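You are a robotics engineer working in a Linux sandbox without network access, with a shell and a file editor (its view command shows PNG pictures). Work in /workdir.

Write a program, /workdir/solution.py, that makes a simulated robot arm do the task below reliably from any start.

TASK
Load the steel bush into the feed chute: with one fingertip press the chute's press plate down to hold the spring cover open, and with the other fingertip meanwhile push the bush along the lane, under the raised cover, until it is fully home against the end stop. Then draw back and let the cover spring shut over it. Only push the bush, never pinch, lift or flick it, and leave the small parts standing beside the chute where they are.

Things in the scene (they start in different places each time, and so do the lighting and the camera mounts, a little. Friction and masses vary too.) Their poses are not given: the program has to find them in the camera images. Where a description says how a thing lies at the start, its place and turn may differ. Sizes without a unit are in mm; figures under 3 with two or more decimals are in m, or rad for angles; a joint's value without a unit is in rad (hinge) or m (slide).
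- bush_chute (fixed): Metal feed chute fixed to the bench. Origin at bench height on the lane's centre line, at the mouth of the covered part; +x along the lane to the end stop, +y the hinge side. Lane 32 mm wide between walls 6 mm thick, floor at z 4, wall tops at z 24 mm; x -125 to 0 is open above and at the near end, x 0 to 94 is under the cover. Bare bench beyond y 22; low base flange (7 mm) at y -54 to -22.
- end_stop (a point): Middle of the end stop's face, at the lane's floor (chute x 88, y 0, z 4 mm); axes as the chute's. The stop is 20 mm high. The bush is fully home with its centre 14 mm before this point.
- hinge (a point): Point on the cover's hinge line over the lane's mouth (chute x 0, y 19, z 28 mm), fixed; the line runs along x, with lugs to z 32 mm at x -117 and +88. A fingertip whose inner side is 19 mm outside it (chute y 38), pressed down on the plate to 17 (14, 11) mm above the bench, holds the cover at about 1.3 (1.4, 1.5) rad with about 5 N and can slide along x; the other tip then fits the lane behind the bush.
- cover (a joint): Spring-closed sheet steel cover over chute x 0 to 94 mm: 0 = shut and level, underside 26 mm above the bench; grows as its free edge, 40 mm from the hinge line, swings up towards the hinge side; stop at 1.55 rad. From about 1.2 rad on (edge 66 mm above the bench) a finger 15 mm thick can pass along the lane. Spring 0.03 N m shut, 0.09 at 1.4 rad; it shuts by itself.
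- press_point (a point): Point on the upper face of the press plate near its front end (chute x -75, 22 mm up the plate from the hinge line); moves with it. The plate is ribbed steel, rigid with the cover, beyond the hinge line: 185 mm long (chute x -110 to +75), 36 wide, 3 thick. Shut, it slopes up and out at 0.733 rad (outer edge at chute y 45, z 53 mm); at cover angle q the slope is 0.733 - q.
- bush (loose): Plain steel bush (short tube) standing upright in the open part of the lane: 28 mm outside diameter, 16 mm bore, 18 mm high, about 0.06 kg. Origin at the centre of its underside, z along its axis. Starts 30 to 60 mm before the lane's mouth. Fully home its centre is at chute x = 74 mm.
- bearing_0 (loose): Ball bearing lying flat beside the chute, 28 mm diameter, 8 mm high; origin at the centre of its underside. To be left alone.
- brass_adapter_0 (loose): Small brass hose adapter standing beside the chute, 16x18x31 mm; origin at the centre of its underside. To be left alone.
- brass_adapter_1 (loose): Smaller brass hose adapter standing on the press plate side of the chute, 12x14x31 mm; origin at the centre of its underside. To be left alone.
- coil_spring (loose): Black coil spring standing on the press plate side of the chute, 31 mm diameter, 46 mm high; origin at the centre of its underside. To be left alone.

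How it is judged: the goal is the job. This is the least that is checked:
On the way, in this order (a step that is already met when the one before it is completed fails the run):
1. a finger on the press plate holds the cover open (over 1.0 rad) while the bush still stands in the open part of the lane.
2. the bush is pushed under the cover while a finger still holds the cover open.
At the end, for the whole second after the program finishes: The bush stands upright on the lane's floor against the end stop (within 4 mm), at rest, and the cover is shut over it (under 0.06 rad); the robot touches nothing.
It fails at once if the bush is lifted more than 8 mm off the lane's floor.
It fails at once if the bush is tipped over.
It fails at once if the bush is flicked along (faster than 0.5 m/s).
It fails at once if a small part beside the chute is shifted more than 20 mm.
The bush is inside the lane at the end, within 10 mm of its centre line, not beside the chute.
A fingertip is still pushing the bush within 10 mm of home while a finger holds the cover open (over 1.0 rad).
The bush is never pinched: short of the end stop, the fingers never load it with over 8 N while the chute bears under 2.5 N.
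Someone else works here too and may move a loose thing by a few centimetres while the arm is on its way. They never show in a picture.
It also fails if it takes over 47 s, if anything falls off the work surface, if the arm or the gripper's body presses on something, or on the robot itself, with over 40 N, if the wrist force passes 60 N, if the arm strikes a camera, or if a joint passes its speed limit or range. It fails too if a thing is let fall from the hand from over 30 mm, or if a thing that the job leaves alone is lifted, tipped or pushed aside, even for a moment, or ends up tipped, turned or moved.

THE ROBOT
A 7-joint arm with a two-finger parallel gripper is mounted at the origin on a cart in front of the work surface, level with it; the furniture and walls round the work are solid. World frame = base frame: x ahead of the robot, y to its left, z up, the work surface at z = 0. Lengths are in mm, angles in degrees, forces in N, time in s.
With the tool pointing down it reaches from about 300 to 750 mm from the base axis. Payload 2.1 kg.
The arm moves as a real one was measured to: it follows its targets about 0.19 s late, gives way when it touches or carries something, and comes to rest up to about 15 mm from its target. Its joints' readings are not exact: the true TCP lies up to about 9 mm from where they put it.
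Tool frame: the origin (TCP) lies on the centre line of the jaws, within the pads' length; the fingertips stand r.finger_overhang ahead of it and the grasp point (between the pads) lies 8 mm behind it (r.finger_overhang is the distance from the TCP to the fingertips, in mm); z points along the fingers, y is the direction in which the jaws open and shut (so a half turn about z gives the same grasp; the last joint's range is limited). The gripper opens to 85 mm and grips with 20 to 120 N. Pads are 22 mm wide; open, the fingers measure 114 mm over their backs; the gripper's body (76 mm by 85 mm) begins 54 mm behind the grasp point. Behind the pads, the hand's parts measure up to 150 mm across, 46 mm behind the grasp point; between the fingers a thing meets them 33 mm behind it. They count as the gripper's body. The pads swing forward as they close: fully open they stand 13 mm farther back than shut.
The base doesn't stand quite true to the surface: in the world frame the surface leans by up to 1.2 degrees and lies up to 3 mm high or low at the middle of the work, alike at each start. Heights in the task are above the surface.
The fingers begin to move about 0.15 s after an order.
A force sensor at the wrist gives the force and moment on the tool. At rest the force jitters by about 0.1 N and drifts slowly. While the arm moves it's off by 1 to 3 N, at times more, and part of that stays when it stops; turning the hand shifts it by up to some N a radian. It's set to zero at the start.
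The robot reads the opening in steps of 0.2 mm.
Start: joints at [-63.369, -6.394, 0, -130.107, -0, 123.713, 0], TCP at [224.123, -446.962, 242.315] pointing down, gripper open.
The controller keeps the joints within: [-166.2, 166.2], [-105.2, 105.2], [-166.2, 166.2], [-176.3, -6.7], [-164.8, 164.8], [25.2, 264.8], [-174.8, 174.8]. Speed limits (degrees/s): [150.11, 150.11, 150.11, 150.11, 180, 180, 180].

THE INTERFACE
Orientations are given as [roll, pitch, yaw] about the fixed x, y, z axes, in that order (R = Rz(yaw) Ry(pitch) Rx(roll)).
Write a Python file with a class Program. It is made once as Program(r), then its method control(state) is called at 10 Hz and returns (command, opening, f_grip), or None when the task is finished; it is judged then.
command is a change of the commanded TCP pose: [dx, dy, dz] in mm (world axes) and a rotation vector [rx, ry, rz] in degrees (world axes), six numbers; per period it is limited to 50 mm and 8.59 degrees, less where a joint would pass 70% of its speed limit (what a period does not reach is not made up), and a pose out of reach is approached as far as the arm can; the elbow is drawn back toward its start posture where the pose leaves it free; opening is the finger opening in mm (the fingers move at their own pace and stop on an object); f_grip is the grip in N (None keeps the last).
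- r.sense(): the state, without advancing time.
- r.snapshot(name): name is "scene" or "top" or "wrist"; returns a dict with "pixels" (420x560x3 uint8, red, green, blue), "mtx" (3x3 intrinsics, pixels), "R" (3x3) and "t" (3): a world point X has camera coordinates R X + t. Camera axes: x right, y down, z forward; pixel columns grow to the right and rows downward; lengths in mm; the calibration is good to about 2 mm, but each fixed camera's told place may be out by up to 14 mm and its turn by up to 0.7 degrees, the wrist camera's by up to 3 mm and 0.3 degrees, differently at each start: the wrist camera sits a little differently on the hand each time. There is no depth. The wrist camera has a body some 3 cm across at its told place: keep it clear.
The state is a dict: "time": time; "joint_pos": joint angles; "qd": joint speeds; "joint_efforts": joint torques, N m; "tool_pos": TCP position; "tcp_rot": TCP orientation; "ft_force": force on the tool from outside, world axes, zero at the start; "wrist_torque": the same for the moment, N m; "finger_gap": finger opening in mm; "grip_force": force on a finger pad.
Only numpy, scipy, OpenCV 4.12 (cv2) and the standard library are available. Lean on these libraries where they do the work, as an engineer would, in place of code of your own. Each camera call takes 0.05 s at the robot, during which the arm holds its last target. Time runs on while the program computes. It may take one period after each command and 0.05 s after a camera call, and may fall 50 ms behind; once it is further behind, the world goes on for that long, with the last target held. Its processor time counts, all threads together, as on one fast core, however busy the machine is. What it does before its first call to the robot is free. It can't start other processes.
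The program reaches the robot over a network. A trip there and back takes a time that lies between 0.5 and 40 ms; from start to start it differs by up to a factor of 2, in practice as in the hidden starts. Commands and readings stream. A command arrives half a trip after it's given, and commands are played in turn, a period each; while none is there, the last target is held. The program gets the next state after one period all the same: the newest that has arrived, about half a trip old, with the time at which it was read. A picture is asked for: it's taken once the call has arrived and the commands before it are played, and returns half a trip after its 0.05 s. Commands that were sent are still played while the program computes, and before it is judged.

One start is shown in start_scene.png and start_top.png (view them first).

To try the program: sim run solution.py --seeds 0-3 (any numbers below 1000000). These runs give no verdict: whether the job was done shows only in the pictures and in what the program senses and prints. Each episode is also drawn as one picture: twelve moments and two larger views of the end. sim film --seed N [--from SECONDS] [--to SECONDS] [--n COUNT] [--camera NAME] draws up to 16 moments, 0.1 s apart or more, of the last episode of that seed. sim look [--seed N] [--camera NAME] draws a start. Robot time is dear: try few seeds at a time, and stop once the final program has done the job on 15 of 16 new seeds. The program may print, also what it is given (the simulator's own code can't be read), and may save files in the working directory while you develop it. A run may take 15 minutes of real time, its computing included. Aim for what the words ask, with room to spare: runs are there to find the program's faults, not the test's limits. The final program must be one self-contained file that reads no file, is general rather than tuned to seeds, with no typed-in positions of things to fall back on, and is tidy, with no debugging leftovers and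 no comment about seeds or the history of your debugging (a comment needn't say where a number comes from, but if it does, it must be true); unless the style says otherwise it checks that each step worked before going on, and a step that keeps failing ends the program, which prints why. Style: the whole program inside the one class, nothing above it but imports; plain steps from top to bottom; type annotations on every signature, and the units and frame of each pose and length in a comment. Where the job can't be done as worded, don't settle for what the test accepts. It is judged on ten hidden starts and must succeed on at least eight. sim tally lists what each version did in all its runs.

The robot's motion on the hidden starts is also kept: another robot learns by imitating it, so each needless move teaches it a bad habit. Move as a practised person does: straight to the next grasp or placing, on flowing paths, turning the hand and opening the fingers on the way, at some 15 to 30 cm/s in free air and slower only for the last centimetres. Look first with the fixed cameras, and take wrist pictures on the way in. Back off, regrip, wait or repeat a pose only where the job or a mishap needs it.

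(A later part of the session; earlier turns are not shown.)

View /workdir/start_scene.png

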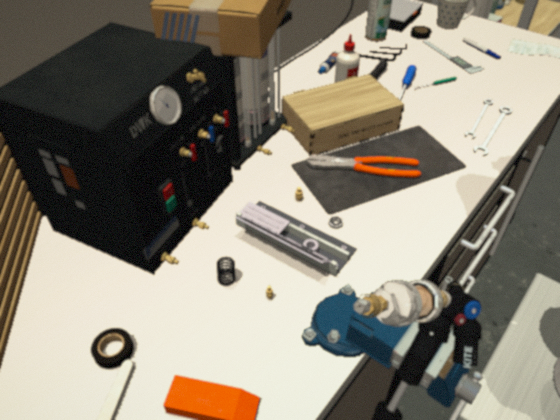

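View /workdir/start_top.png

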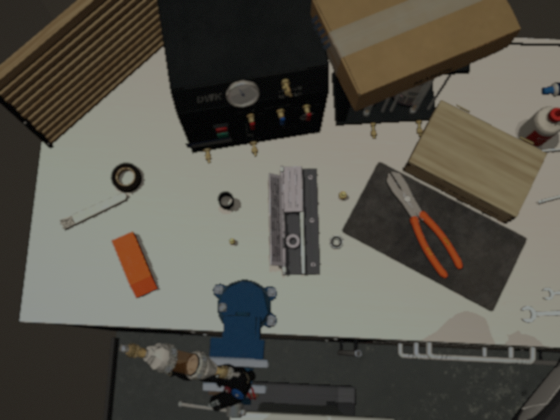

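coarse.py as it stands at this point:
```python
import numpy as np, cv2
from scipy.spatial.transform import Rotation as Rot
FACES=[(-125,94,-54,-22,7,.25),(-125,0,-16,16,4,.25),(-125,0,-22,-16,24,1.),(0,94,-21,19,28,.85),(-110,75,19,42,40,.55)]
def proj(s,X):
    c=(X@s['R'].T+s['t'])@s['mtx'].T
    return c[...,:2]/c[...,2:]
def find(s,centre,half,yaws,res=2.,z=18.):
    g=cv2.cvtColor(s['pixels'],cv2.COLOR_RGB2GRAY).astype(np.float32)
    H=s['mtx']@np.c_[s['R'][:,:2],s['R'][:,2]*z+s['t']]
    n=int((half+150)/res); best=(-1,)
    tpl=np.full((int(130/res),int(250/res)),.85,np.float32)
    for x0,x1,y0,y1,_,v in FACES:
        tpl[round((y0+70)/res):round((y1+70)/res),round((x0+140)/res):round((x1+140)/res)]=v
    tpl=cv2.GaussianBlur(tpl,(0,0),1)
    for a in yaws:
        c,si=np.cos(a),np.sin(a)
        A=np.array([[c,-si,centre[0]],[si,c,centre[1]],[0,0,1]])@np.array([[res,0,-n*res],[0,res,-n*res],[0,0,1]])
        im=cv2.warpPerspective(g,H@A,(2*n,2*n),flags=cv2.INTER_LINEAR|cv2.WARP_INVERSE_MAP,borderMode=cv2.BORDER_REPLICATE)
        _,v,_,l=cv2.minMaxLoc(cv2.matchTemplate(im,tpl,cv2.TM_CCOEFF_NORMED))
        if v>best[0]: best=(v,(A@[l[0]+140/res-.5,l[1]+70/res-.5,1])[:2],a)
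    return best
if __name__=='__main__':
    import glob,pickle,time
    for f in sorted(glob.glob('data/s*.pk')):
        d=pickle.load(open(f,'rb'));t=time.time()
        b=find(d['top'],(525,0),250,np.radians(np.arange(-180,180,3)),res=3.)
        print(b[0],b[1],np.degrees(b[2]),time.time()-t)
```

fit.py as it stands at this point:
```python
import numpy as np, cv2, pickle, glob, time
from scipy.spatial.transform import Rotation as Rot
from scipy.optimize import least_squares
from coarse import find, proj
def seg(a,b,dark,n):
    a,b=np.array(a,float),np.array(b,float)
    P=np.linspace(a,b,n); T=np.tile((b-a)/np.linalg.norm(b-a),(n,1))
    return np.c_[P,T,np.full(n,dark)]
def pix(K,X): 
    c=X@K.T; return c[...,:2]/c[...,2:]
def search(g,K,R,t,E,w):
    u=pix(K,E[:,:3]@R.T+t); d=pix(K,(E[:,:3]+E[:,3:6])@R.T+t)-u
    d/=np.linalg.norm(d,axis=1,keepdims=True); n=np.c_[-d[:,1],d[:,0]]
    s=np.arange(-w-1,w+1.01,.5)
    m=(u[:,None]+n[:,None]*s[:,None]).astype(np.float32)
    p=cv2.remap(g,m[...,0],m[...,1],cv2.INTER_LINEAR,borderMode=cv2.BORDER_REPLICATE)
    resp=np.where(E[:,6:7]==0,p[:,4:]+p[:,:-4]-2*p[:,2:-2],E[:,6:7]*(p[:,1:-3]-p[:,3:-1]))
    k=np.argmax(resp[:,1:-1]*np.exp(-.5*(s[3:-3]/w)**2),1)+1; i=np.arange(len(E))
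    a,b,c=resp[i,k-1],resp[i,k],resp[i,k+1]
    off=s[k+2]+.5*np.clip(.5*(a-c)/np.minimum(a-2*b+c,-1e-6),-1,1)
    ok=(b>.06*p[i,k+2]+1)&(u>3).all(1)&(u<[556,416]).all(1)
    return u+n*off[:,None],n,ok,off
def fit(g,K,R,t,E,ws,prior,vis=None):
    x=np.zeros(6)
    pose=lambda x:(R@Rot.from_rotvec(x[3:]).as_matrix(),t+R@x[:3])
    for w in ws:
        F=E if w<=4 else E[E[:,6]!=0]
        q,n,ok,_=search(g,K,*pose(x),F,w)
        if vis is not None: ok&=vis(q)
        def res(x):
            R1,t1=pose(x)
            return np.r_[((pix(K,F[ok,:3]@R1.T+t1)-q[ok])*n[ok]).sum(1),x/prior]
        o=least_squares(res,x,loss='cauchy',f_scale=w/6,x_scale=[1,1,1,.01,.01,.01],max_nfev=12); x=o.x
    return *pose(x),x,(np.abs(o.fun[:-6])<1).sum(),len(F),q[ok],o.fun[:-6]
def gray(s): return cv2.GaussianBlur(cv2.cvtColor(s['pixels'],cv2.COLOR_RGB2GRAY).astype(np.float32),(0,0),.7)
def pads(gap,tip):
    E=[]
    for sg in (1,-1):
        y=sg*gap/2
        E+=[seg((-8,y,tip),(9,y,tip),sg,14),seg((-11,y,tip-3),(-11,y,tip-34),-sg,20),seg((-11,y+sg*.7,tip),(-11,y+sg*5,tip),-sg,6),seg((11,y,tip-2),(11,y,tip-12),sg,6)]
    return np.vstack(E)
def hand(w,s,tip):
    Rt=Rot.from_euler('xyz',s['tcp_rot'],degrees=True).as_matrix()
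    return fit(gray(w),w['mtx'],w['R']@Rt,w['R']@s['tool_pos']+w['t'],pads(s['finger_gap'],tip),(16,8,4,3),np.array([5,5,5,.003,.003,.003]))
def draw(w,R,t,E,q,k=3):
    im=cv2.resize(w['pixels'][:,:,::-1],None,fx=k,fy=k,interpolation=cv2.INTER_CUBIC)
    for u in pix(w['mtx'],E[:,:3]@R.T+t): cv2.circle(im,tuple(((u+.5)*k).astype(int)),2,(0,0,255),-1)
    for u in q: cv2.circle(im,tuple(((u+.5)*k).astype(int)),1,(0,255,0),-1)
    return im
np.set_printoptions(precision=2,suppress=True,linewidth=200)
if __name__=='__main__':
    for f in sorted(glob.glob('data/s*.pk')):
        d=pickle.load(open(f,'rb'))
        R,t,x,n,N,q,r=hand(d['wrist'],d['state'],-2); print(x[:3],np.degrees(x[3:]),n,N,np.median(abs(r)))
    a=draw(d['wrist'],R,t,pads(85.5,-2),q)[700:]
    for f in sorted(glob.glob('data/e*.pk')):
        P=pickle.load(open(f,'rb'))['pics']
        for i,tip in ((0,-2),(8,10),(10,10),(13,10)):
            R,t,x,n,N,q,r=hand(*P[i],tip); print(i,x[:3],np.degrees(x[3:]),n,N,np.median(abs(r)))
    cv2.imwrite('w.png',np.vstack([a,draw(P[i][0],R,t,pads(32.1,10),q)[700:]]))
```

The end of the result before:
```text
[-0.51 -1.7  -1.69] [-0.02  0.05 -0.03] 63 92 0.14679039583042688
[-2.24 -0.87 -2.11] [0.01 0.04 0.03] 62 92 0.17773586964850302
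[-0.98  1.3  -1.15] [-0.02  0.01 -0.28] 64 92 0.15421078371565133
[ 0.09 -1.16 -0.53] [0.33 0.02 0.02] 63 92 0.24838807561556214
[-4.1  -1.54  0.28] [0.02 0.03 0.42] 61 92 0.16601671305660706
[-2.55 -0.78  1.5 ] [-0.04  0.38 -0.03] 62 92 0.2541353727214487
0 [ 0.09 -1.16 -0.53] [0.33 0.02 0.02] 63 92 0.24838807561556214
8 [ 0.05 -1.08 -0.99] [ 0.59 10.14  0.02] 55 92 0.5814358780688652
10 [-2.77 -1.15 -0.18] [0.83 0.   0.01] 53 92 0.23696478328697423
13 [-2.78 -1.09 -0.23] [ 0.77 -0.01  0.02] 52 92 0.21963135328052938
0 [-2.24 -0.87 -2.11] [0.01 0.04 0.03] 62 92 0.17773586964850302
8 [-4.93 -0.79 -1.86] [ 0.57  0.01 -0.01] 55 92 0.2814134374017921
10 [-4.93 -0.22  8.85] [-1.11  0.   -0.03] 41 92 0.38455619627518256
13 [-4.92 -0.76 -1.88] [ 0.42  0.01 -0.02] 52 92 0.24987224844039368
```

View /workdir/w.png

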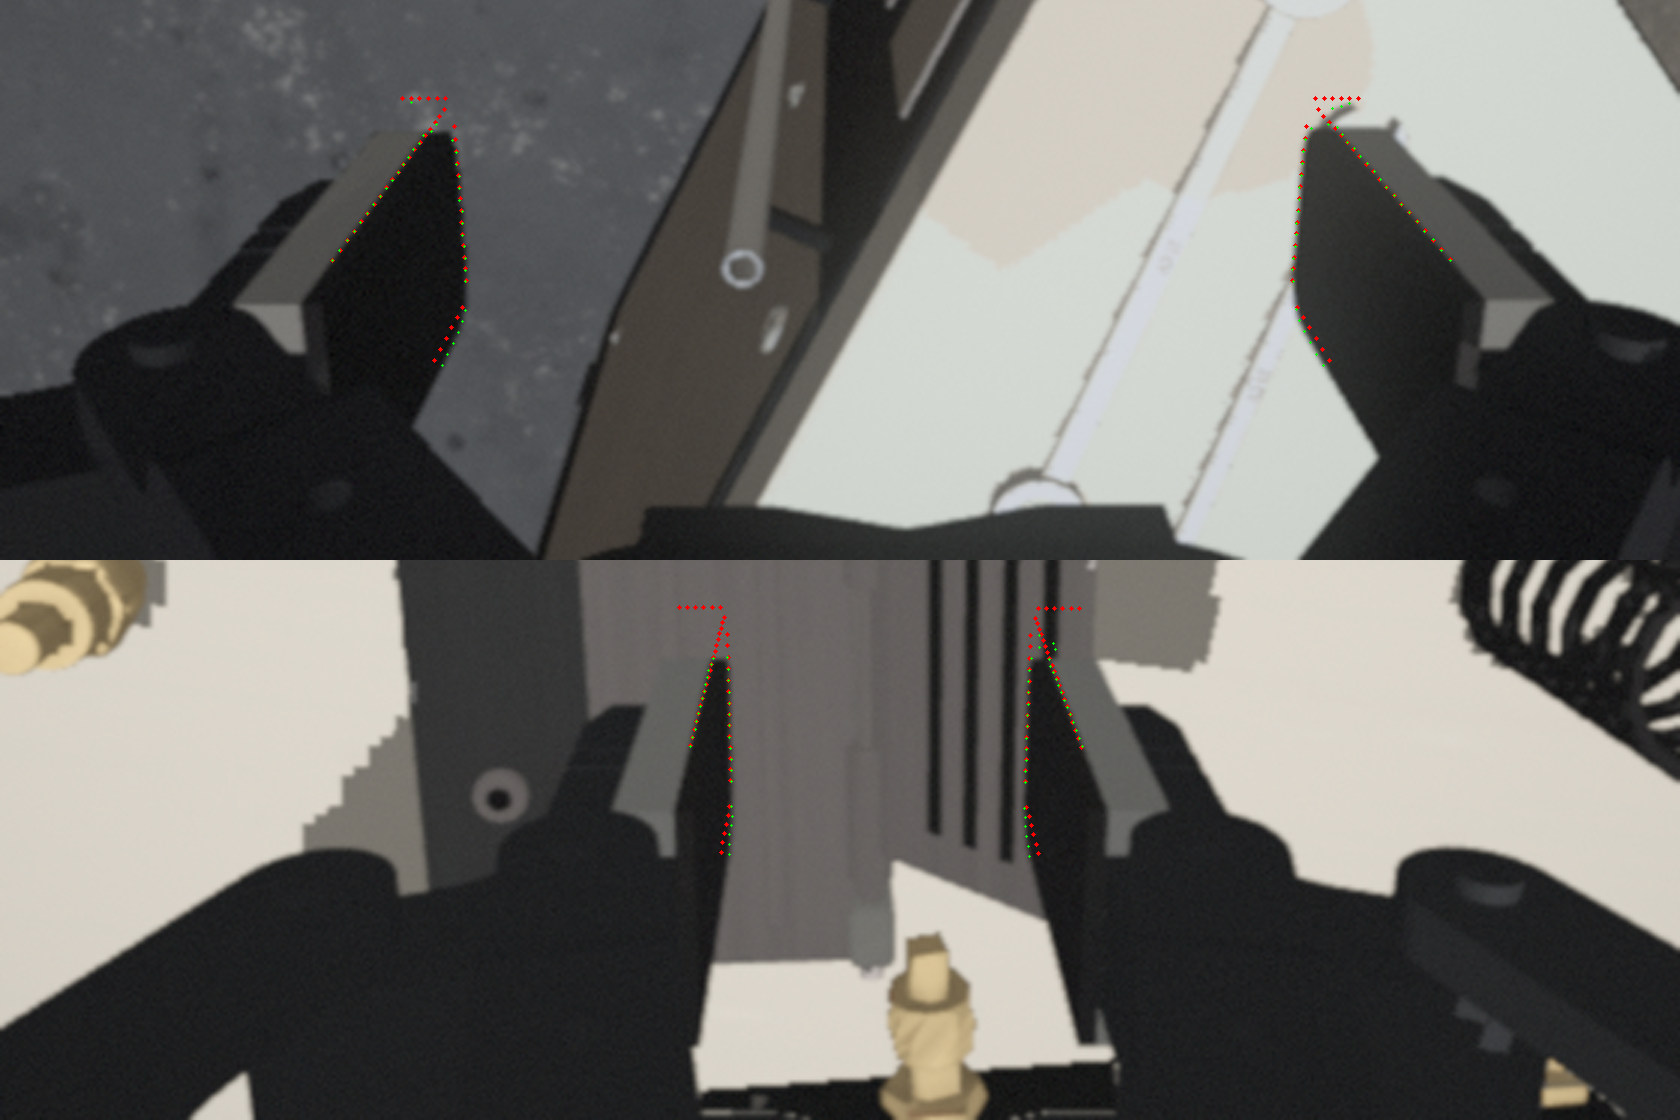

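```bash
cd /workdir; python3 - <<'E'
s=open('fit.py').read()
s=s.replace("""            return np.r_[((pix(K,F[ok,:3]@R1.T+t1)-q[ok])*n[ok]).sum(1),x/prior]
        o=least_squares(res,x,loss='cauchy',f_scale=w/6,x_scale=[1,1,1,.01,.01,.01],max_nfev=12); x=o.x""",
"""            e=((pix(K,F[ok,:3]@R1.T+t1)-q[ok])*n[ok]).sum(1)
            return np.r_[e/(1+(e*6/w)**2)**.4,x/prior]
        o=least_squares(res,x,x_scale=[1,1,1,.01,.01,.01],max_nfev=12); x=o.x""")
s=s.replace("(np.abs(o.fun[:-6])<1).sum()","(np.abs(o.fun[:-6])<.5).sum()")
s=s.replace("def pads(gap,tip):","TH=1.5\ndef pads(gap,tip):").replace("seg((-11,y,tip-3),(-11,y,tip-34),-sg,20)","seg((-11,y+sg*TH,tip-3),(-11,y+sg*TH,tip-34),-sg,14)").replace("seg((-11,y+sg*.7,tip),(-11,y+sg*5,tip),-sg,6)","seg((-11,y+sg*.5,tip),(-11,y+sg*5,tip),-sg,12)").replace(".003,.003,.003","1e-4,1e-4,.003")
open('fit.py','w').write(s)
E
for th in 1.0 1.5 2.0 2.5; do sed -i "s/^TH=.*/TH=$th/" fit.py; echo $th; python3 fit.py; done; sed -i "s/^TH=.*/TH=2/" fit.py;python3 fit.py >/dev/null
```

View /workdir/w.png

```text
1.0
[ 0.72 -1.75 -1.65] [-0.    0.   -0.09] 62 92 0.20345283426740643
[-1.03 -0.89 -2.11] [-0.    0.   -0.04] 62 92 0.18410617797187082
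[ 0.27  1.24 -1.16] [-0.   0.  -0.1] 61 92 0.23278029376636092
[ 1.34 -1.17 -0.59] [0.   0.   0.09] 63 92 0.22599560978423275
[-2.91 -1.5   0.19] [0.   0.   0.11] 68 92 0.17597461817902252
[-1.51 -0.81  1.61] [-0.    0.   -0.09] 65 92 0.22048929781456839
0 [ 1.34 -1.17 -0.59] [0.   0.   0.09] 63 92 0.22599560978423275
8 [ 0.56 -1.09 -6.98] [0.   0.   0.02] 53 92 0.27077381503051
10 [ 0.56 -1.23 -0.75] [ 0.    0.   -0.03] 63 92 0.21112099932503708
13 [ 0.63 -1.13 -6.68] [0.   0.   0.09] 63 92 0.31523864343631575
0 [-1.03 -0.89 -2.11] [-0.    0.   -0.04] 62 92 0.18410617797187082
8 [-1.89 -0.87 -1.77] [ 0.   -0.   -0.02] 61 92 0.22306245500304578
10 [-1.74 -0.83 -8.56] [-0.    0.    0.03] 49 92 0.3214311871851768
13 [-1.86 -0.84 -1.87] [ 0.    0.   -0.03] 62 92 0.1590567090274775
1.5
[ 1.32 -1.78 -1.61] [-0.   -0.   -0.12] 60 92 0.262123045751239
[-0.47 -0.92 -2.09] [-0.   -0.   -0.06] 63 92 0.23784812007467065
[ 0.85  1.21 -1.16] [-0.  -0.  -0.1] 61 92 0.21327319280008955
[ 1.95 -1.19 -0.57] [ 0.   -0.    0.06] 63 92 0.21620682172441824
[-2.38 -1.51  0.26] [ 0.   -0.    0.01] 67 92 0.2872814029148419
[-0.94 -0.84  1.57] [-0.   -0.   -0.14] 63 92 0.2247857657911149
0 [ 1.95 -1.19 -0.57] [ 0.   -0.    0.06] 63 92 0.21620682172441824
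8 [ 2.16 -1.21 -3.07] [0.   0.   0.01] 72 92 0.2535274815263772
10 [ 2.13 -1.25 -3.08] [0.   0.   0.03] 70 92 0.2558850389228734
13 [ 2.15 -1.21 -2.93] [0.  0.  0.1] 82 92 0.33817516713757145
0 [-0.47 -0.92 -2.09] [-0.   -0.   -0.06] 63 92 0.23784812007467065
8 [-0.23 -0.92 -4.44] [-0.    0.    0.05] 62 92 0.2973490333332337
10 [-0.21 -0.99 -4.67] [0.   0.   0.01] 71 92 0.23881153437996683
13 [-0.37 -0.91 -1.95] [-0.    0.    0.01] 68 92 0.1479366910311497
2.0
[ 1.99 -2.01 -3.03] [0.   0.   0.11] 50 92 0.36183507556768857
[ 0.2  -1.02 -4.11] [0.   0.   0.04] 45 92 0.48752774127529586
[ 1.51  1.07 -3.01] [0.   0.   0.04] 43 92 0.5362634692782844
[ 2.62 -1.22 -2.24] [0.   0.   0.13] 49 92 0.26768348790202945
[-1.73 -1.51  0.13] [ 0.    0.   -0.04] 54 92 0.34346209553779894
[-0.29 -1.04 -0.03] [0.   0.   0.12] 53 92 0.3201280157754688
0 [ 2.62 -1.22 -2.24] [0.   0.   0.13] 49 92 0.26768348790202945
8 [ 3.51 -1.3   0.05] [-0.   -0.    0.01] 69 92 0.2193837829769335
10 [ 3.48 -1.34  0.02] [-0.   -0.    0.01] 71 92 0.21700888628027062
13 [ 3.45 -1.31  0.09] [ 0.   -0.    0.08] 77 92 0.2625640991055337
0 [ 0.2  -1.02 -4.11] [0.   0.   0.04] 45 92 0.48752774127529586
8 [ 1.1  -1.01 -1.18] [-0. -0. -0.] 71 92 0.22827704376035185
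10 [ 1.07 -1.01 -1.53] [-0.   -0.    0.02] 73 92 0.26033308398527
13 [ 1.1  -0.99 -1.4 ] [-0.    0.    0.01] 64 92 0.2854473381600261
2.5
[ 2.62 -1.95 -2.51] [-0.    0.   -0.13] 61 92 0.2551050052866298
[ 0.8  -1.03 -2.96] [-0.    0.   -0.05] 59 92 0.22136245930687815
[ 2.14  1.09 -1.93] [-0.    0.   -0.04] 60 92 0.25553137703465295
[ 3.29 -1.24 -0.73] [0.   0.   0.09] 69 92 0.26606708543714325
[-1.16 -1.57  0.22] [-0.    0.    0.02] 66 92 0.22370742600464893
[ 0.3  -0.96  0.84] [-0.   0.  -0.1] 56 92 0.2592408480105079
0 [ 3.29 -1.24 -0.73] [0.   0.   0.09] 69 92 0.26606708543714325
8 [ 3.07 -1.2  -0.92] [ 0.   -0.    0.03] 44 92 0.4244596124860141
10 [ 3.19 -1.28 -0.65] [ 0.   -0.    0.02] 47 92 0.4067832420231997
13 [ 3.11 -1.25 -0.74] [ 0.   -0.    0.07] 52 92 0.4521518044869518
0 [ 0.8  -1.03 -2.96] [-0.    0.   -0.05] 59 92 0.22136245930687815
8 [ 2.58 -1.13  2.4 ] [-0. -0.  0.] 44 92 0.32358395795189465
10 [ 1.6  -0.75 -0.18] [ 0.   -0.    0.02] 50 92 0.28941240144909364
13 [ 1.94 -0.87 -1.75] [-0. -0.  0.] 42 92 0.4239055793348127
```

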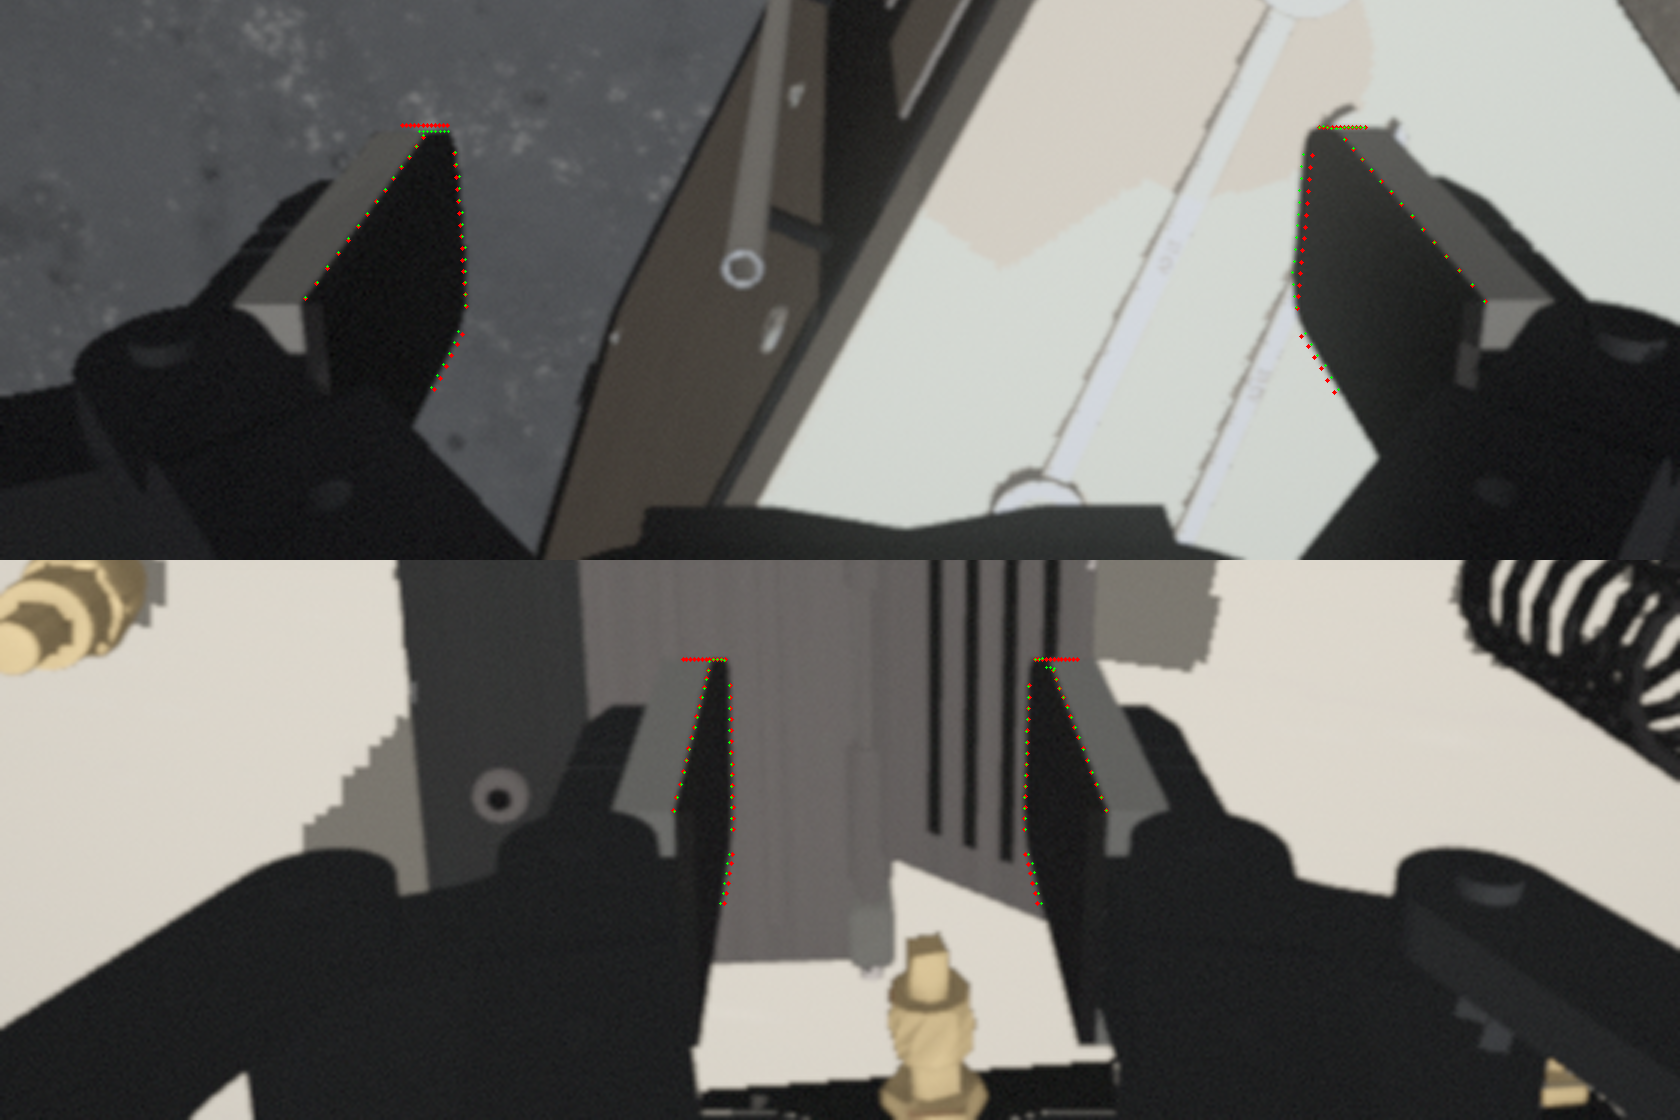

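```bash
cd /workdir; cat > cal1.py <<'E'
from fit import *
import fit as FT
def pads2(gap,tip,p):
    th,th2,dg=p
    E=[]
    for sg in (1,-1):
        y=sg*(gap/2+dg)
        E+=[seg((-8,y,tip),(8,y,tip),sg,14),seg((-11,y+sg*th,tip-3),(-11,y+sg*th2,tip-32),-sg,14),seg((-11,y+sg*.7,tip),(-11,y+sg*2.5,tip),-sg,8),seg((11,y,tip-3),(11,y,tip-12),sg,8)]
    return np.vstack(E)
D=[]
for f in sorted(glob.glob('data/s*.pk')):
    d=pickle.load(open(f,'rb')); D.append((d['wrist'],d['state']))
FT.TH=2.5
X=np.r_[np.concatenate([hand(*d,-2)[2][[0,1,2,5]] for d in D]),2.5,2.5,0]
def pose(i,X):
    w,s=D[i];Rt=Rot.from_euler('xyz',s['tcp_rot'],degrees=True).as_matrix();R=w['R']@Rt
    return R@Rot.from_euler('z',X[4*i+3]).as_matrix(),w['R']@s['tool_pos']+w['t']+R@X[4*i:4*i+3]
for it in range(3):
    O=[search(gray(D[i][0]),D[i][0]['mtx'],*pose(i,X),pads2(85.49,-2,X[-3:]),4) for i in range(len(D))]
    def res(X):
        E=pads2(85.49,-2,X[-3:]);r=[]
        for i,(q,n,ok,_) in enumerate(O):
            R,t=pose(i,X); r.append(((pix(D[i][0]['mtx'],E[:,:3]@R.T+t)-q)*n).sum(1)*ok)
        return np.concatenate(r)
    o=least_squares(res,X,loss='soft_l1',f_scale=.3);X=o.x
print(X[:-3].reshape(-1,4)*[1,1,1,57.3],X[-3:]);print(np.median(o.fun.reshape(len(D),2,-1),0))
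E
python3 cal1.py
cat > cal2.py <<'E'
from fit import *
import fit as FT
FT.TH=2.5
c,s_=np.cos(.733),np.sin(.733)
def circle(cx,cy,z,r,dark,n):
    a=np.arange(n)*2*np.pi/n
    return np.c_[cx+r*np.cos(a),cy+r*np.sin(a),np.full(n,z),-np.sin(a),np.cos(a),0*a,np.full(n,dark)]
def model(p):
    sx0,sx1,sy,sz,sr,r0,dr,h,x0,x1,cz=p
    E=[seg((-120,-54,7),(85,-54,7),-1,24),seg((-120,-22,24),(-5,-22,24),1,24),seg((-120,16,24),(-5,16,24),-1,0+1)[:0],
       seg((-125,-51,7),(-125,-26,7),1,10),seg((-125,-12,4),(-125,12,4),1,10),seg((0,-14,cz),(0,12,cz),-1,14),
       circle(sx0,sy,sz,sr,-1,12),circle(sx1,sy,sz,sr,-1,12),circle(2*sx1-sx0,sy,sz,sr,-1,12)]
    for k in range(4):
        r=r0+k*dr; y,z=19+r*c-h*s_,28+r*s_+h*c
        E.append(seg((-95,y,z),(60,y,z),0,12))
    return np.vstack(E)
p=np.array([-105,-15,-39,8,4.5,12,6,2,-100,65,28.])
def vis(q): return (q[:,1]<262)|((abs(q[:,0]-293)<38)&(q[:,1]<385))
if __name__=='__main__':
  V=[];ims=[]
  for f in sorted(glob.glob('data/e*.pk')):
    d=pickle.load(open(f,'rb'));P=d['pics']
    dx=hand(*P[0],-2)[2]; Rt=Rot.from_euler('xyz',P[0][1]['tcp_rot'],degrees=True).as_matrix(); dc=P[0][0]['R']@Rt@dx[:3]
    for i in range(6,14):
        w=dict(P[i][0]); w['t']=w['t']+dc
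        if i==6:
            v,cc,a=find(w,d['c'],40,d['a']+np.radians([-3,-1.5,0,1.5,3]),1.5); print(v,cc,np.degrees(a),d['c'])
            C=Rot.from_euler('z',a).as_matrix();T=np.r_[cc,0]
        t0=time.time()
        R,t,x,n,N,q,r=fit(gray(w),w['mtx'],w['R']@C,w['R']@T+w['t'],model(p),(12,6,3,3),np.array([10,10,10,.02,.02,.05]),vis)
        C=w['R'].T@R;T=w['R'].T@(t-w['t']); print(i,T,Rot.from_matrix(C).as_euler('xyz',degrees=True),n,len(q),N,np.median(abs(r)),time.time()-t0)
        V.append((w,R,t))
        if i in(6,8,12): ims.append(draw(w,R,t,model(p),q)[:,400:1300])
  cv2.imwrite('w.png',np.hstack(ims[1:3]))
  pickle.dump(V,open('V.pk','wb'))
E
python3 cal2.py
```

View /workdir/w.png

```text
[[ 8.66 -2.24 10.83 -0.24]
 [ 6.64 -1.27 10.28 -0.16]
 [ 8.1   1.09 11.41 -0.25]
 [ 9.3  -1.68 12.19  0.19]
 [ 4.42 -2.03 13.18  0.13]
 [ 6.1  -1.14 14.36 -0.39]] [3.1  3.11 4.17]
[[-0.3   0.03  0.01 -0.28 -0.24  0.07 -0.1  -0.29 -0.11  0.06 -0.13 -0.38 -0.39 -0.9   0.18  0.17  0.16  0.16  0.22  0.29  0.13  0.1   0.28  0.15  0.28  0.23  0.29  0.26  0.3   0.05 -0.1  -0.18
  -0.25 -0.24 -0.2  -0.19 -0.58 -0.34 -0.16 -0.    0.02  0.02  0.03 -0.16]
 [-0.2  -0.08 -0.14 -0.21 -0.23 -0.17 -0.16 -0.3  -0.15 -0.13 -0.1  -0.24 -0.09  0.44  0.25  0.16  0.24  0.19  0.1   0.2   0.27  0.14  0.27  0.33  0.21  0.34  0.23  0.44 -0.49 -0.32 -0.24 -0.16
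  -0.03 -0.13 -0.14 -0.21  0.3   0.03 -0.26 -0.19 -0.1  -0.28 -0.25 -0.21]]
0.3950558006763458 [548.87  62.95] -18.0 [557.98  70.77]
6 [548.64  61.22   4.67] [  0.41  -0.63 -17.99] 91 103 166 0.15811396423317037 0.07862043380737305
7 [549.35  61.23  -3.18] [ -1.39  -0.55 -17.95] 92 117 166 0.25279703939781206 0.06602883338928223
8 [549.24  60.66  -3.56] [ -1.82  -0.31 -17.97] 100 122 166 0.18848919185958515 0.06006336212158203
9 [548.23  57.78 -22.19] [ -1.85  -0.75 -18.15] 68 77 166 0.2184196787004113 0.07520675659179688
10 [548.25  57.38 -21.2 ] [ -2.01  -0.89 -18.19] 59 71 166 0.23885916257906092 0.065460205078125
11 [547.94  57.64 -19.98] [ -2.18  -0.94 -18.13] 57 65 166 0.1486735955626803 0.07111930847167969
12 [547.78  57.7  -18.87] [ -2.06  -0.94 -18.17] 52 62 166 0.23143579490502467 0.07053041458129883
13 [548.77  54.92 -19.65] [ -2.1   -1.28 -17.89] 61 70 166 0.29220207902441075 0.07180929183959961
0.33118608593940735 [556.76  20.93] 6.0 [567.17  82.11]
6 [553.22  23.96  -6.13] [0.02 0.05 5.47] 16 39 166 0.5839802728115127 0.06667852401733398
7 [548.49  23.58 -12.06] [0.29 0.03 6.99] 11 32 166 0.5935141725673466 0.06373190879821777
8 [548.41  23.14 -16.6 ] [ 0.38 -0.03  6.72] 11 31 166 0.6014646463221194 0.056876420974731445
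9 [553.58  23.95 -20.03] [ 0.52 -0.09  5.85] 6 15 166 0.5697319114342814 0.06598496437072754
10 [548.88  23.06 -23.49] [ 0.62 -0.11  6.89] 4 10 166 0.5447932653901597 0.047759294509887695
11 [542.57  22.9  -23.58] [ 0.62 -0.1   7.26] 3 4 166 0.06537889087989252 0.05306529998779297
12 [542.37  24.2  -23.71] [ 0.6  -0.07  8.79] 4 4 166 0.10327523794229054 0.03656125068664551
13 [541.2   22.74 -24.48] [0.69 0.02 9.59] 11 16 166 0.19619705998508402 0.05698513984680176
```

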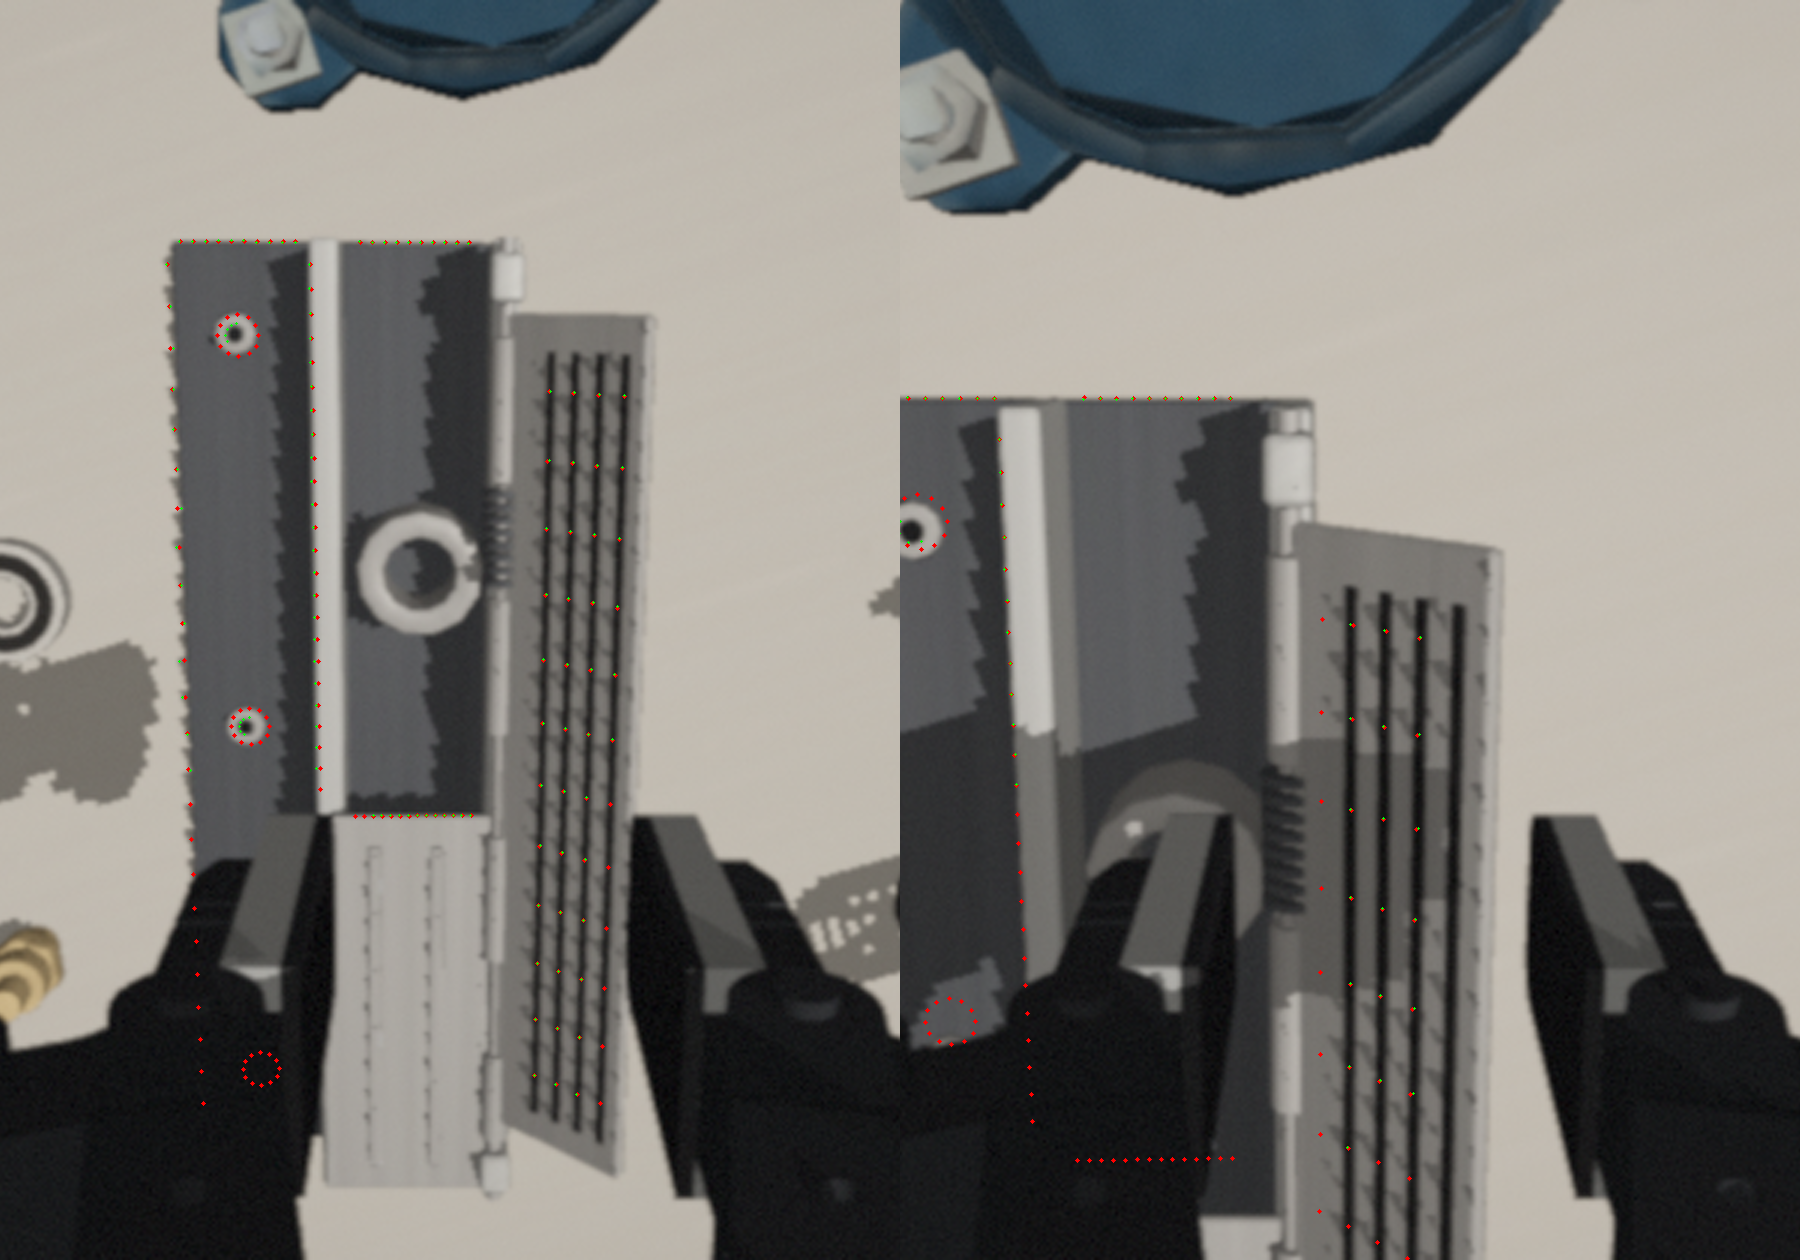

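```bash
cd /workdir; sed -i 's/th,th2,dg=p/th,th2,hw=p;dg=0/; s/(-11,/(-hw,/g; s/(11,/(hw,/g; s/2.5,2.5,0\]/2.5,2.5,11]/' cal1.py; python3 cal1.py
cat > coarse.py <<'E'
import numpy as np, cv2
cv2.setNumThreads(1)
FACES=[(-125,94,-54,22,6,.25),(-125,94,-22,-16,24,1.),(-125,94,16,22,24,.7),(0,94,-21,19,28,.9)]
def proj(s,X):
    c=(X@s['R'].T+s['t'])@s['mtx'].T
    return c[...,:2]/c[...,2:]
def slopes(im):
    l=cv2.GaussianBlur(np.log(im+10),(0,0),1)
    g=np.dstack([cv2.Sobel(l,-1,1,0),cv2.Sobel(l,-1,0,1)])
    return g/np.sqrt((g*g).sum(2,keepdims=True)+.5)
def find(s,centre,half,yaws,res=2.,z=18.,all=False):
    g=cv2.cvtColor(s['pixels'],cv2.COLOR_RGB2GRAY).astype(np.float32)
    H=s['mtx']@np.c_[s['R'][:,:2],s['R'][:,2]*z+s['t']]
    eye=-s['R'].T@s['t']
    out=[];o=np.array([-140,-70.])
    for a in yaws:
        c,si=np.cos(a),np.sin(a); C=np.array([[c,-si,centre[0]],[si,c,centre[1]],[0,0,1]])
        e=np.linalg.solve(C,[eye[0],eye[1],1])[:2]
        tpl=np.full((int(110/res),int(250/res)),200,np.uint8)
        for x0,x1,y0,y1,h,v in FACES:
            P=e+(np.array([[x0,y0],[x1,y0],[x1,y1],[x0,y1]])-e)*(eye[2]-z)/(eye[2]-h)
            cv2.fillConvexPoly(tpl,np.int32((P-o)/res*16),int(v*200),cv2.LINE_AA,4)
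        tpl=slopes(tpl.astype(np.float32));n=int(half/res)
        A=C@np.array([[res,0,o[0]-n*res],[0,res,o[1]-n*res],[0,0,1]])
        im=cv2.warpPerspective(g,H@A,(tpl.shape[1]+2*n,tpl.shape[0]+2*n),flags=cv2.INTER_LINEAR|cv2.WARP_INVERSE_MAP,borderMode=cv2.BORDER_REPLICATE)
        m=cv2.matchTemplate(slopes(im),tpl,cv2.TM_CCORR_NORMED)
        _,v,_,l=cv2.minMaxLoc(m)
        out.append((v,(A@[*(l-o/res),1])[:2],a))
    if all: return out
    return max(out,key=lambda b:b[0])
if __name__=='__main__':
    import glob,pickle,time
    for f in sorted(glob.glob('data/s*.pk')):
        d=pickle.load(open(f,'rb'));t=time.time()
        o=find(d['top'],(525,0),250,np.radians(np.arange(-180,180,5)),res=4.,all=True);b=max(o,key=lambda b:b[0])
        b2=max(x[0] for x in o if abs(x[2]-b[2])>.3)
        c=find(d['top'],b[1],10,b[2]+np.radians(np.arange(-4,4.1,1)),res=2.)
        print(b[0],b2,b[1],np.degrees(b[2]),c[0],c[1],np.degrees(c[2]),time.time()-t)
    for f in sorted(glob.glob('data/e*.pk')):
        d=pickle.load(open(f,'rb'))
        for i in range(5,13):
            t=time.time();c=find(d['pics'][i][0],d['c'],40,d['a']+np.radians([-2,0,2]),res=2.);print(i,c[0],c[1],np.degrees(c[2]),time.time()-t)
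E
python3 coarse.py
sed -i 's/sr,-1,12/sr,1,12/g; s/np.radians(\[-3,-1.5,0,1.5,3\]),1.5/np.radians([-2,0,2]),2./; s/for i in range(6,14)/for i in (8,7,6,9,10,11,12,13)/; s/if i==6:/if i==8:/' cal2.py
cat >> cal2.py <<'E'
  V=[v for v in V]
  def pose(i,X): w,R,t=V[i];x=X[6*i:6*i+6];return R@Rot.from_rotvec(x[3:]/100).as_matrix(),t+R@x[:3]
  X=np.r_[np.zeros(6*len(V)),p];k=len(p);G=[gray(v[0]) for v in V];K=V[0][0]['mtx']
  for it in range(3):
    O=[search(G[i],K,*pose(i,X),model(X[-k:]),3) for i in range(len(V))]
    def res(X):
        E=model(X[-k:]);r=[]
        for i,(q,n,ok,_) in enumerate(O):
            R,t=pose(i,X); r.append(((pix(K,E[:,:3]@R.T+t)-q)*n).sum(1)*(ok&vis(q)))
        return np.r_[np.concatenate(r),.01*(X[-k:]-p)]
    o=least_squares(res,X,loss='soft_l1',f_scale=.2,max_nfev=15);X=o.x;print(X[-k:].round(2).tolist(),o.cost)
  for i,(w,_,_) in enumerate(V):
    R,t=pose(i,X);print(w['R'].T@(t-w['t']),Rot.from_matrix(w['R'].T@R).as_euler('xyz',degrees=True))
E
sed -i 's/(12,6,3,3)/(8,4,3)/' cal2.py; python3 cal2.py
```

```text
[[ 2.06 -1.8  -1.75 -0.24]
 [ 0.23 -0.92 -2.22 -0.15]
 [ 1.58  1.24 -1.2  -0.25]
 [ 2.65 -1.29 -0.48  0.19]
 [-1.78 -1.61  0.42  0.14]
 [-0.25 -0.8   1.52 -0.4 ]] [ 2.81  2.82 10.04]
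[[-0.2  -0.19  0.09 -0.09 -0.26  0.1  -0.05 -0.33 -0.11  0.06 -0.28 -0.35 -0.52 -0.94  0.07  0.23  0.13  0.17  0.14  0.2   0.19  0.19  0.22  0.29  0.34  0.14  0.24  0.2   0.21 -0.04 -0.17 -0.21
  -0.19 -0.2  -0.19 -0.07 -0.52 -0.07 -0.    0.04 -0.22 -0.04 -0.12 -0.24]
 [-0.01 -0.28 -0.28 -0.16 -0.31 -0.21 -0.21 -0.33 -0.24 -0.19 -0.27 -0.27  0.07  0.66  0.22  0.28  0.21  0.24  0.18  0.2   0.23  0.19  0.25  0.2   0.26  0.29  0.4   0.44 -0.42 -0.27 -0.22 -0.05
  -0.1  -0.14 -0.14 -0.29  0.28 -0.1  -0.08 -0.18 -0.13 -0.28 -0.11 -0.16]]
0.6699676513671875 0.5285309553146362 [566.34343517 124.07546239] 5.0 0.6547781229019165 [566.58717386 122.09037009] 7.0 0.4993014335632324
0.7402781844139099 0.5823431611061096 [566.95197267  84.56968718] 10.0 0.6756002306938171 [567.29926902  82.60007167] 10.0 0.5007951259613037
0.7198140025138855 0.5483334064483643 [544.09791053 134.65240367] 20.0 0.659772515296936 [541.49432964 135.75755819] 22.0 0.5991508960723877
0.6295971870422363 0.5221410393714905 [558.3319097   78.03194087] -14.999999999999998 0.6348471641540527 [558.37992077  71.70756778] -18.0 0.5077435970306396
0.7192994356155396 0.5323504209518433 [547.93117641  60.94391806] -10.0 0.684371829032898 [547.58388005  58.97430255] -10.0 0.44854283332824707
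0.7210946679115295 0.5432139039039612 [542.43957622  36.21962426] -20.0 0.6808273196220398 [542.43957622  36.21962426] -18.999999999999996 0.481870174407959
5 0.5554966926574707 [550.47142397  60.59460835] -18.0 0.017248153686523438
6 0.5458139181137085 [552.99157099  61.87868739] -18.0 0.01781463623046875
7 0.44920286536216736 [552.99157099  61.87868739] -18.0 0.017701387405395508
8 0.4197002351284027 [554.89368403  61.2606534 ] -18.0 0.01538228988647461
9 0.29371002316474915 [553.60960498  63.78080042] -18.0 0.01411581039428711
10 0.3060031533241272 [554.95878115  67.47744649] -16.0 0.012010574340820312
11 0.2933555543422699 [553.03625776  68.02872121] -16.0 0.012066364288330078
12 0.28580644726753235 [553.03625776  68.02872121] -16.0 0.012100696563720703
5 0.42969661951065063 [567.99304731  88.37984081] 11.0 0.012085676193237305
6 0.53441321849823 [569.95630168  88.7614588 ] 11.0 0.012177705764770508
7 0.48566707968711853 [572.4750391   86.99781987] 9.0 0.011925935745239258
8 0.5057604908943176 [572.78790803  85.02244319] 9.0 0.01349329948425293
9 0.4422324597835541 [570.49966242  86.68495094] 9.0 0.014426231384277344
10 0.40974971652030945 [569.1930657   92.68796754] 11.0 0.013444900512695312
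11 0.33430635929107666 [569.1930657   92.68796754] 11.0 0.012858152389526367
12 0.30524855852127075 [570.65735415  86.5661217 ] 7.0 0.012698650360107422
0.4147034287452698 [551.09  62.5 ] -18.0 [557.98  70.77]
8 [549.11  60.48  -3.24] [ -2.03  -0.21 -17.92] 118 135 166 0.2522206265761966 0.06430244445800781
7 [549.04  60.3   -3.39] [ -2.87  -0.45 -17.95] 120 131 166 0.20743757381479933 0.06627202033996582
6 [548.26  60.44  -0.84] [ -2.37   0.38 -18.02] 104 128 166 0.26541184243744737 0.05478501319885254
9 [548.14  57.54 -23.4 ] [ -2.2   -0.14 -18.2 ] 70 85 166 0.21654445835838584 0.06466221809387207
10 [548.15  57.17 -22.4 ] [ -2.27  -0.27 -18.24] 63 79 166 0.2555792990115203 0.058890581130981445
11 [547.85  57.54 -21.06] [ -2.34  -0.27 -18.17] 56 73 166 0.20943999087440235 0.054631948471069336
12 [547.71  57.6  -19.94] [ -2.19  -0.31 -18.22] 54 70 166 0.25176513868120987 0.05329179763793945
13 [548.34  54.75 -20.29] [ -2.44  -0.41 -18.04] 61 78 166 0.329159252560401 0.05305814743041992
0.5033518075942993 [570.81  84.71] 9.0 [567.17  82.11]
8 [570.01  85.08  -4.11] [-0.11 -0.32  9.68] 77 123 166 0.2484457728113624 0.04958963394165039
7 [570.03  85.14  -4.17] [-0.05 -0.35  9.59] 78 119 166 0.22199493081745159 0.04038882255554199
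6 [568.42  84.83  -1.37] [ 0.29 -0.45 10.07] 71 105 166 0.4019086905198715 0.05876946449279785
9 [568.5   87.28  -2.02] [-1.28  0.32  9.99] 75 87 166 0.2585590987117866 0.04718136787414551
10 [568.18  87.26  -2.08] [-1.7   0.39  9.93] 69 80 166 0.16532571359785586 0.038686275482177734
11 [568.1   87.25  -0.46] [-1.57 -0.02  9.46] 49 61 166 0.19779793182674277 0.05487060546875
12 [568.02  87.37  -0.31] [-1.61 -0.37  9.54] 50 59 166 0.2602237302643 0.05579543113708496
13 [571.56  82.4  -16.92] [-2.05 -0.18  9.43] 52 75 166 0.30477166351251506 0.04888725280761719
[-105.25, -16.37, -39.76, 9.35, 4.32, 23.84, 5.56, 17.09, -100.0, 65.0, 23.74] 61.31827699586121
[-105.27, -16.22, -39.68, 10.06, 4.35, 26.08, 5.47, 19.82, -100.0, 65.0, 25.0] 57.334602404266676
[-105.25, -16.19, -39.64, 10.34, 4.36, 26.13, 5.47, 19.88, -100.0, 65.0, 25.5] 56.34421003119301
[549.41  60.84  -0.91] [ -0.42  -0.99 -18.07]
[549.47  61.11  -0.74] [ -0.2   -1.1  -18.09]
[548.95  61.66   1.73] [  3.42  -1.65 -18.13]
[548.77  62.1   -6.62] [  1.54  -0.26 -18.08]
[548.63  62.55  -5.24] [  1.66   0.01 -18.04]
[548.31  62.24  -7.3 ] [  1.25  -0.1  -18.05]
[548.19  62.67  -6.06] [  1.58   0.07 -18.05]
[548.85  56.83 -14.32] [ -1.67  -1.07 -17.76]
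[570.06  85.17  -1.35] [ 0.13 -0.87  9.62]
[570.02  85.37  -0.89] [ 0.22 -1.24  9.64]
[568.62  85.51   1.78] [ 2.94 -1.71  9.8 ]
[569.2   87.08   1.  ] [-0.68 -2.31  9.72]
[569.03  87.11   1.4 ] [-1.02 -2.92  9.7 ]
[568.36  88.28   3.88] [ 0.   -3.57  9.79]
[568.06  88.64   6.06] [ 0.39 -4.45  9.84]
[573.63  80.75 -23.64] [-3.7  -0.62  9.52]
```

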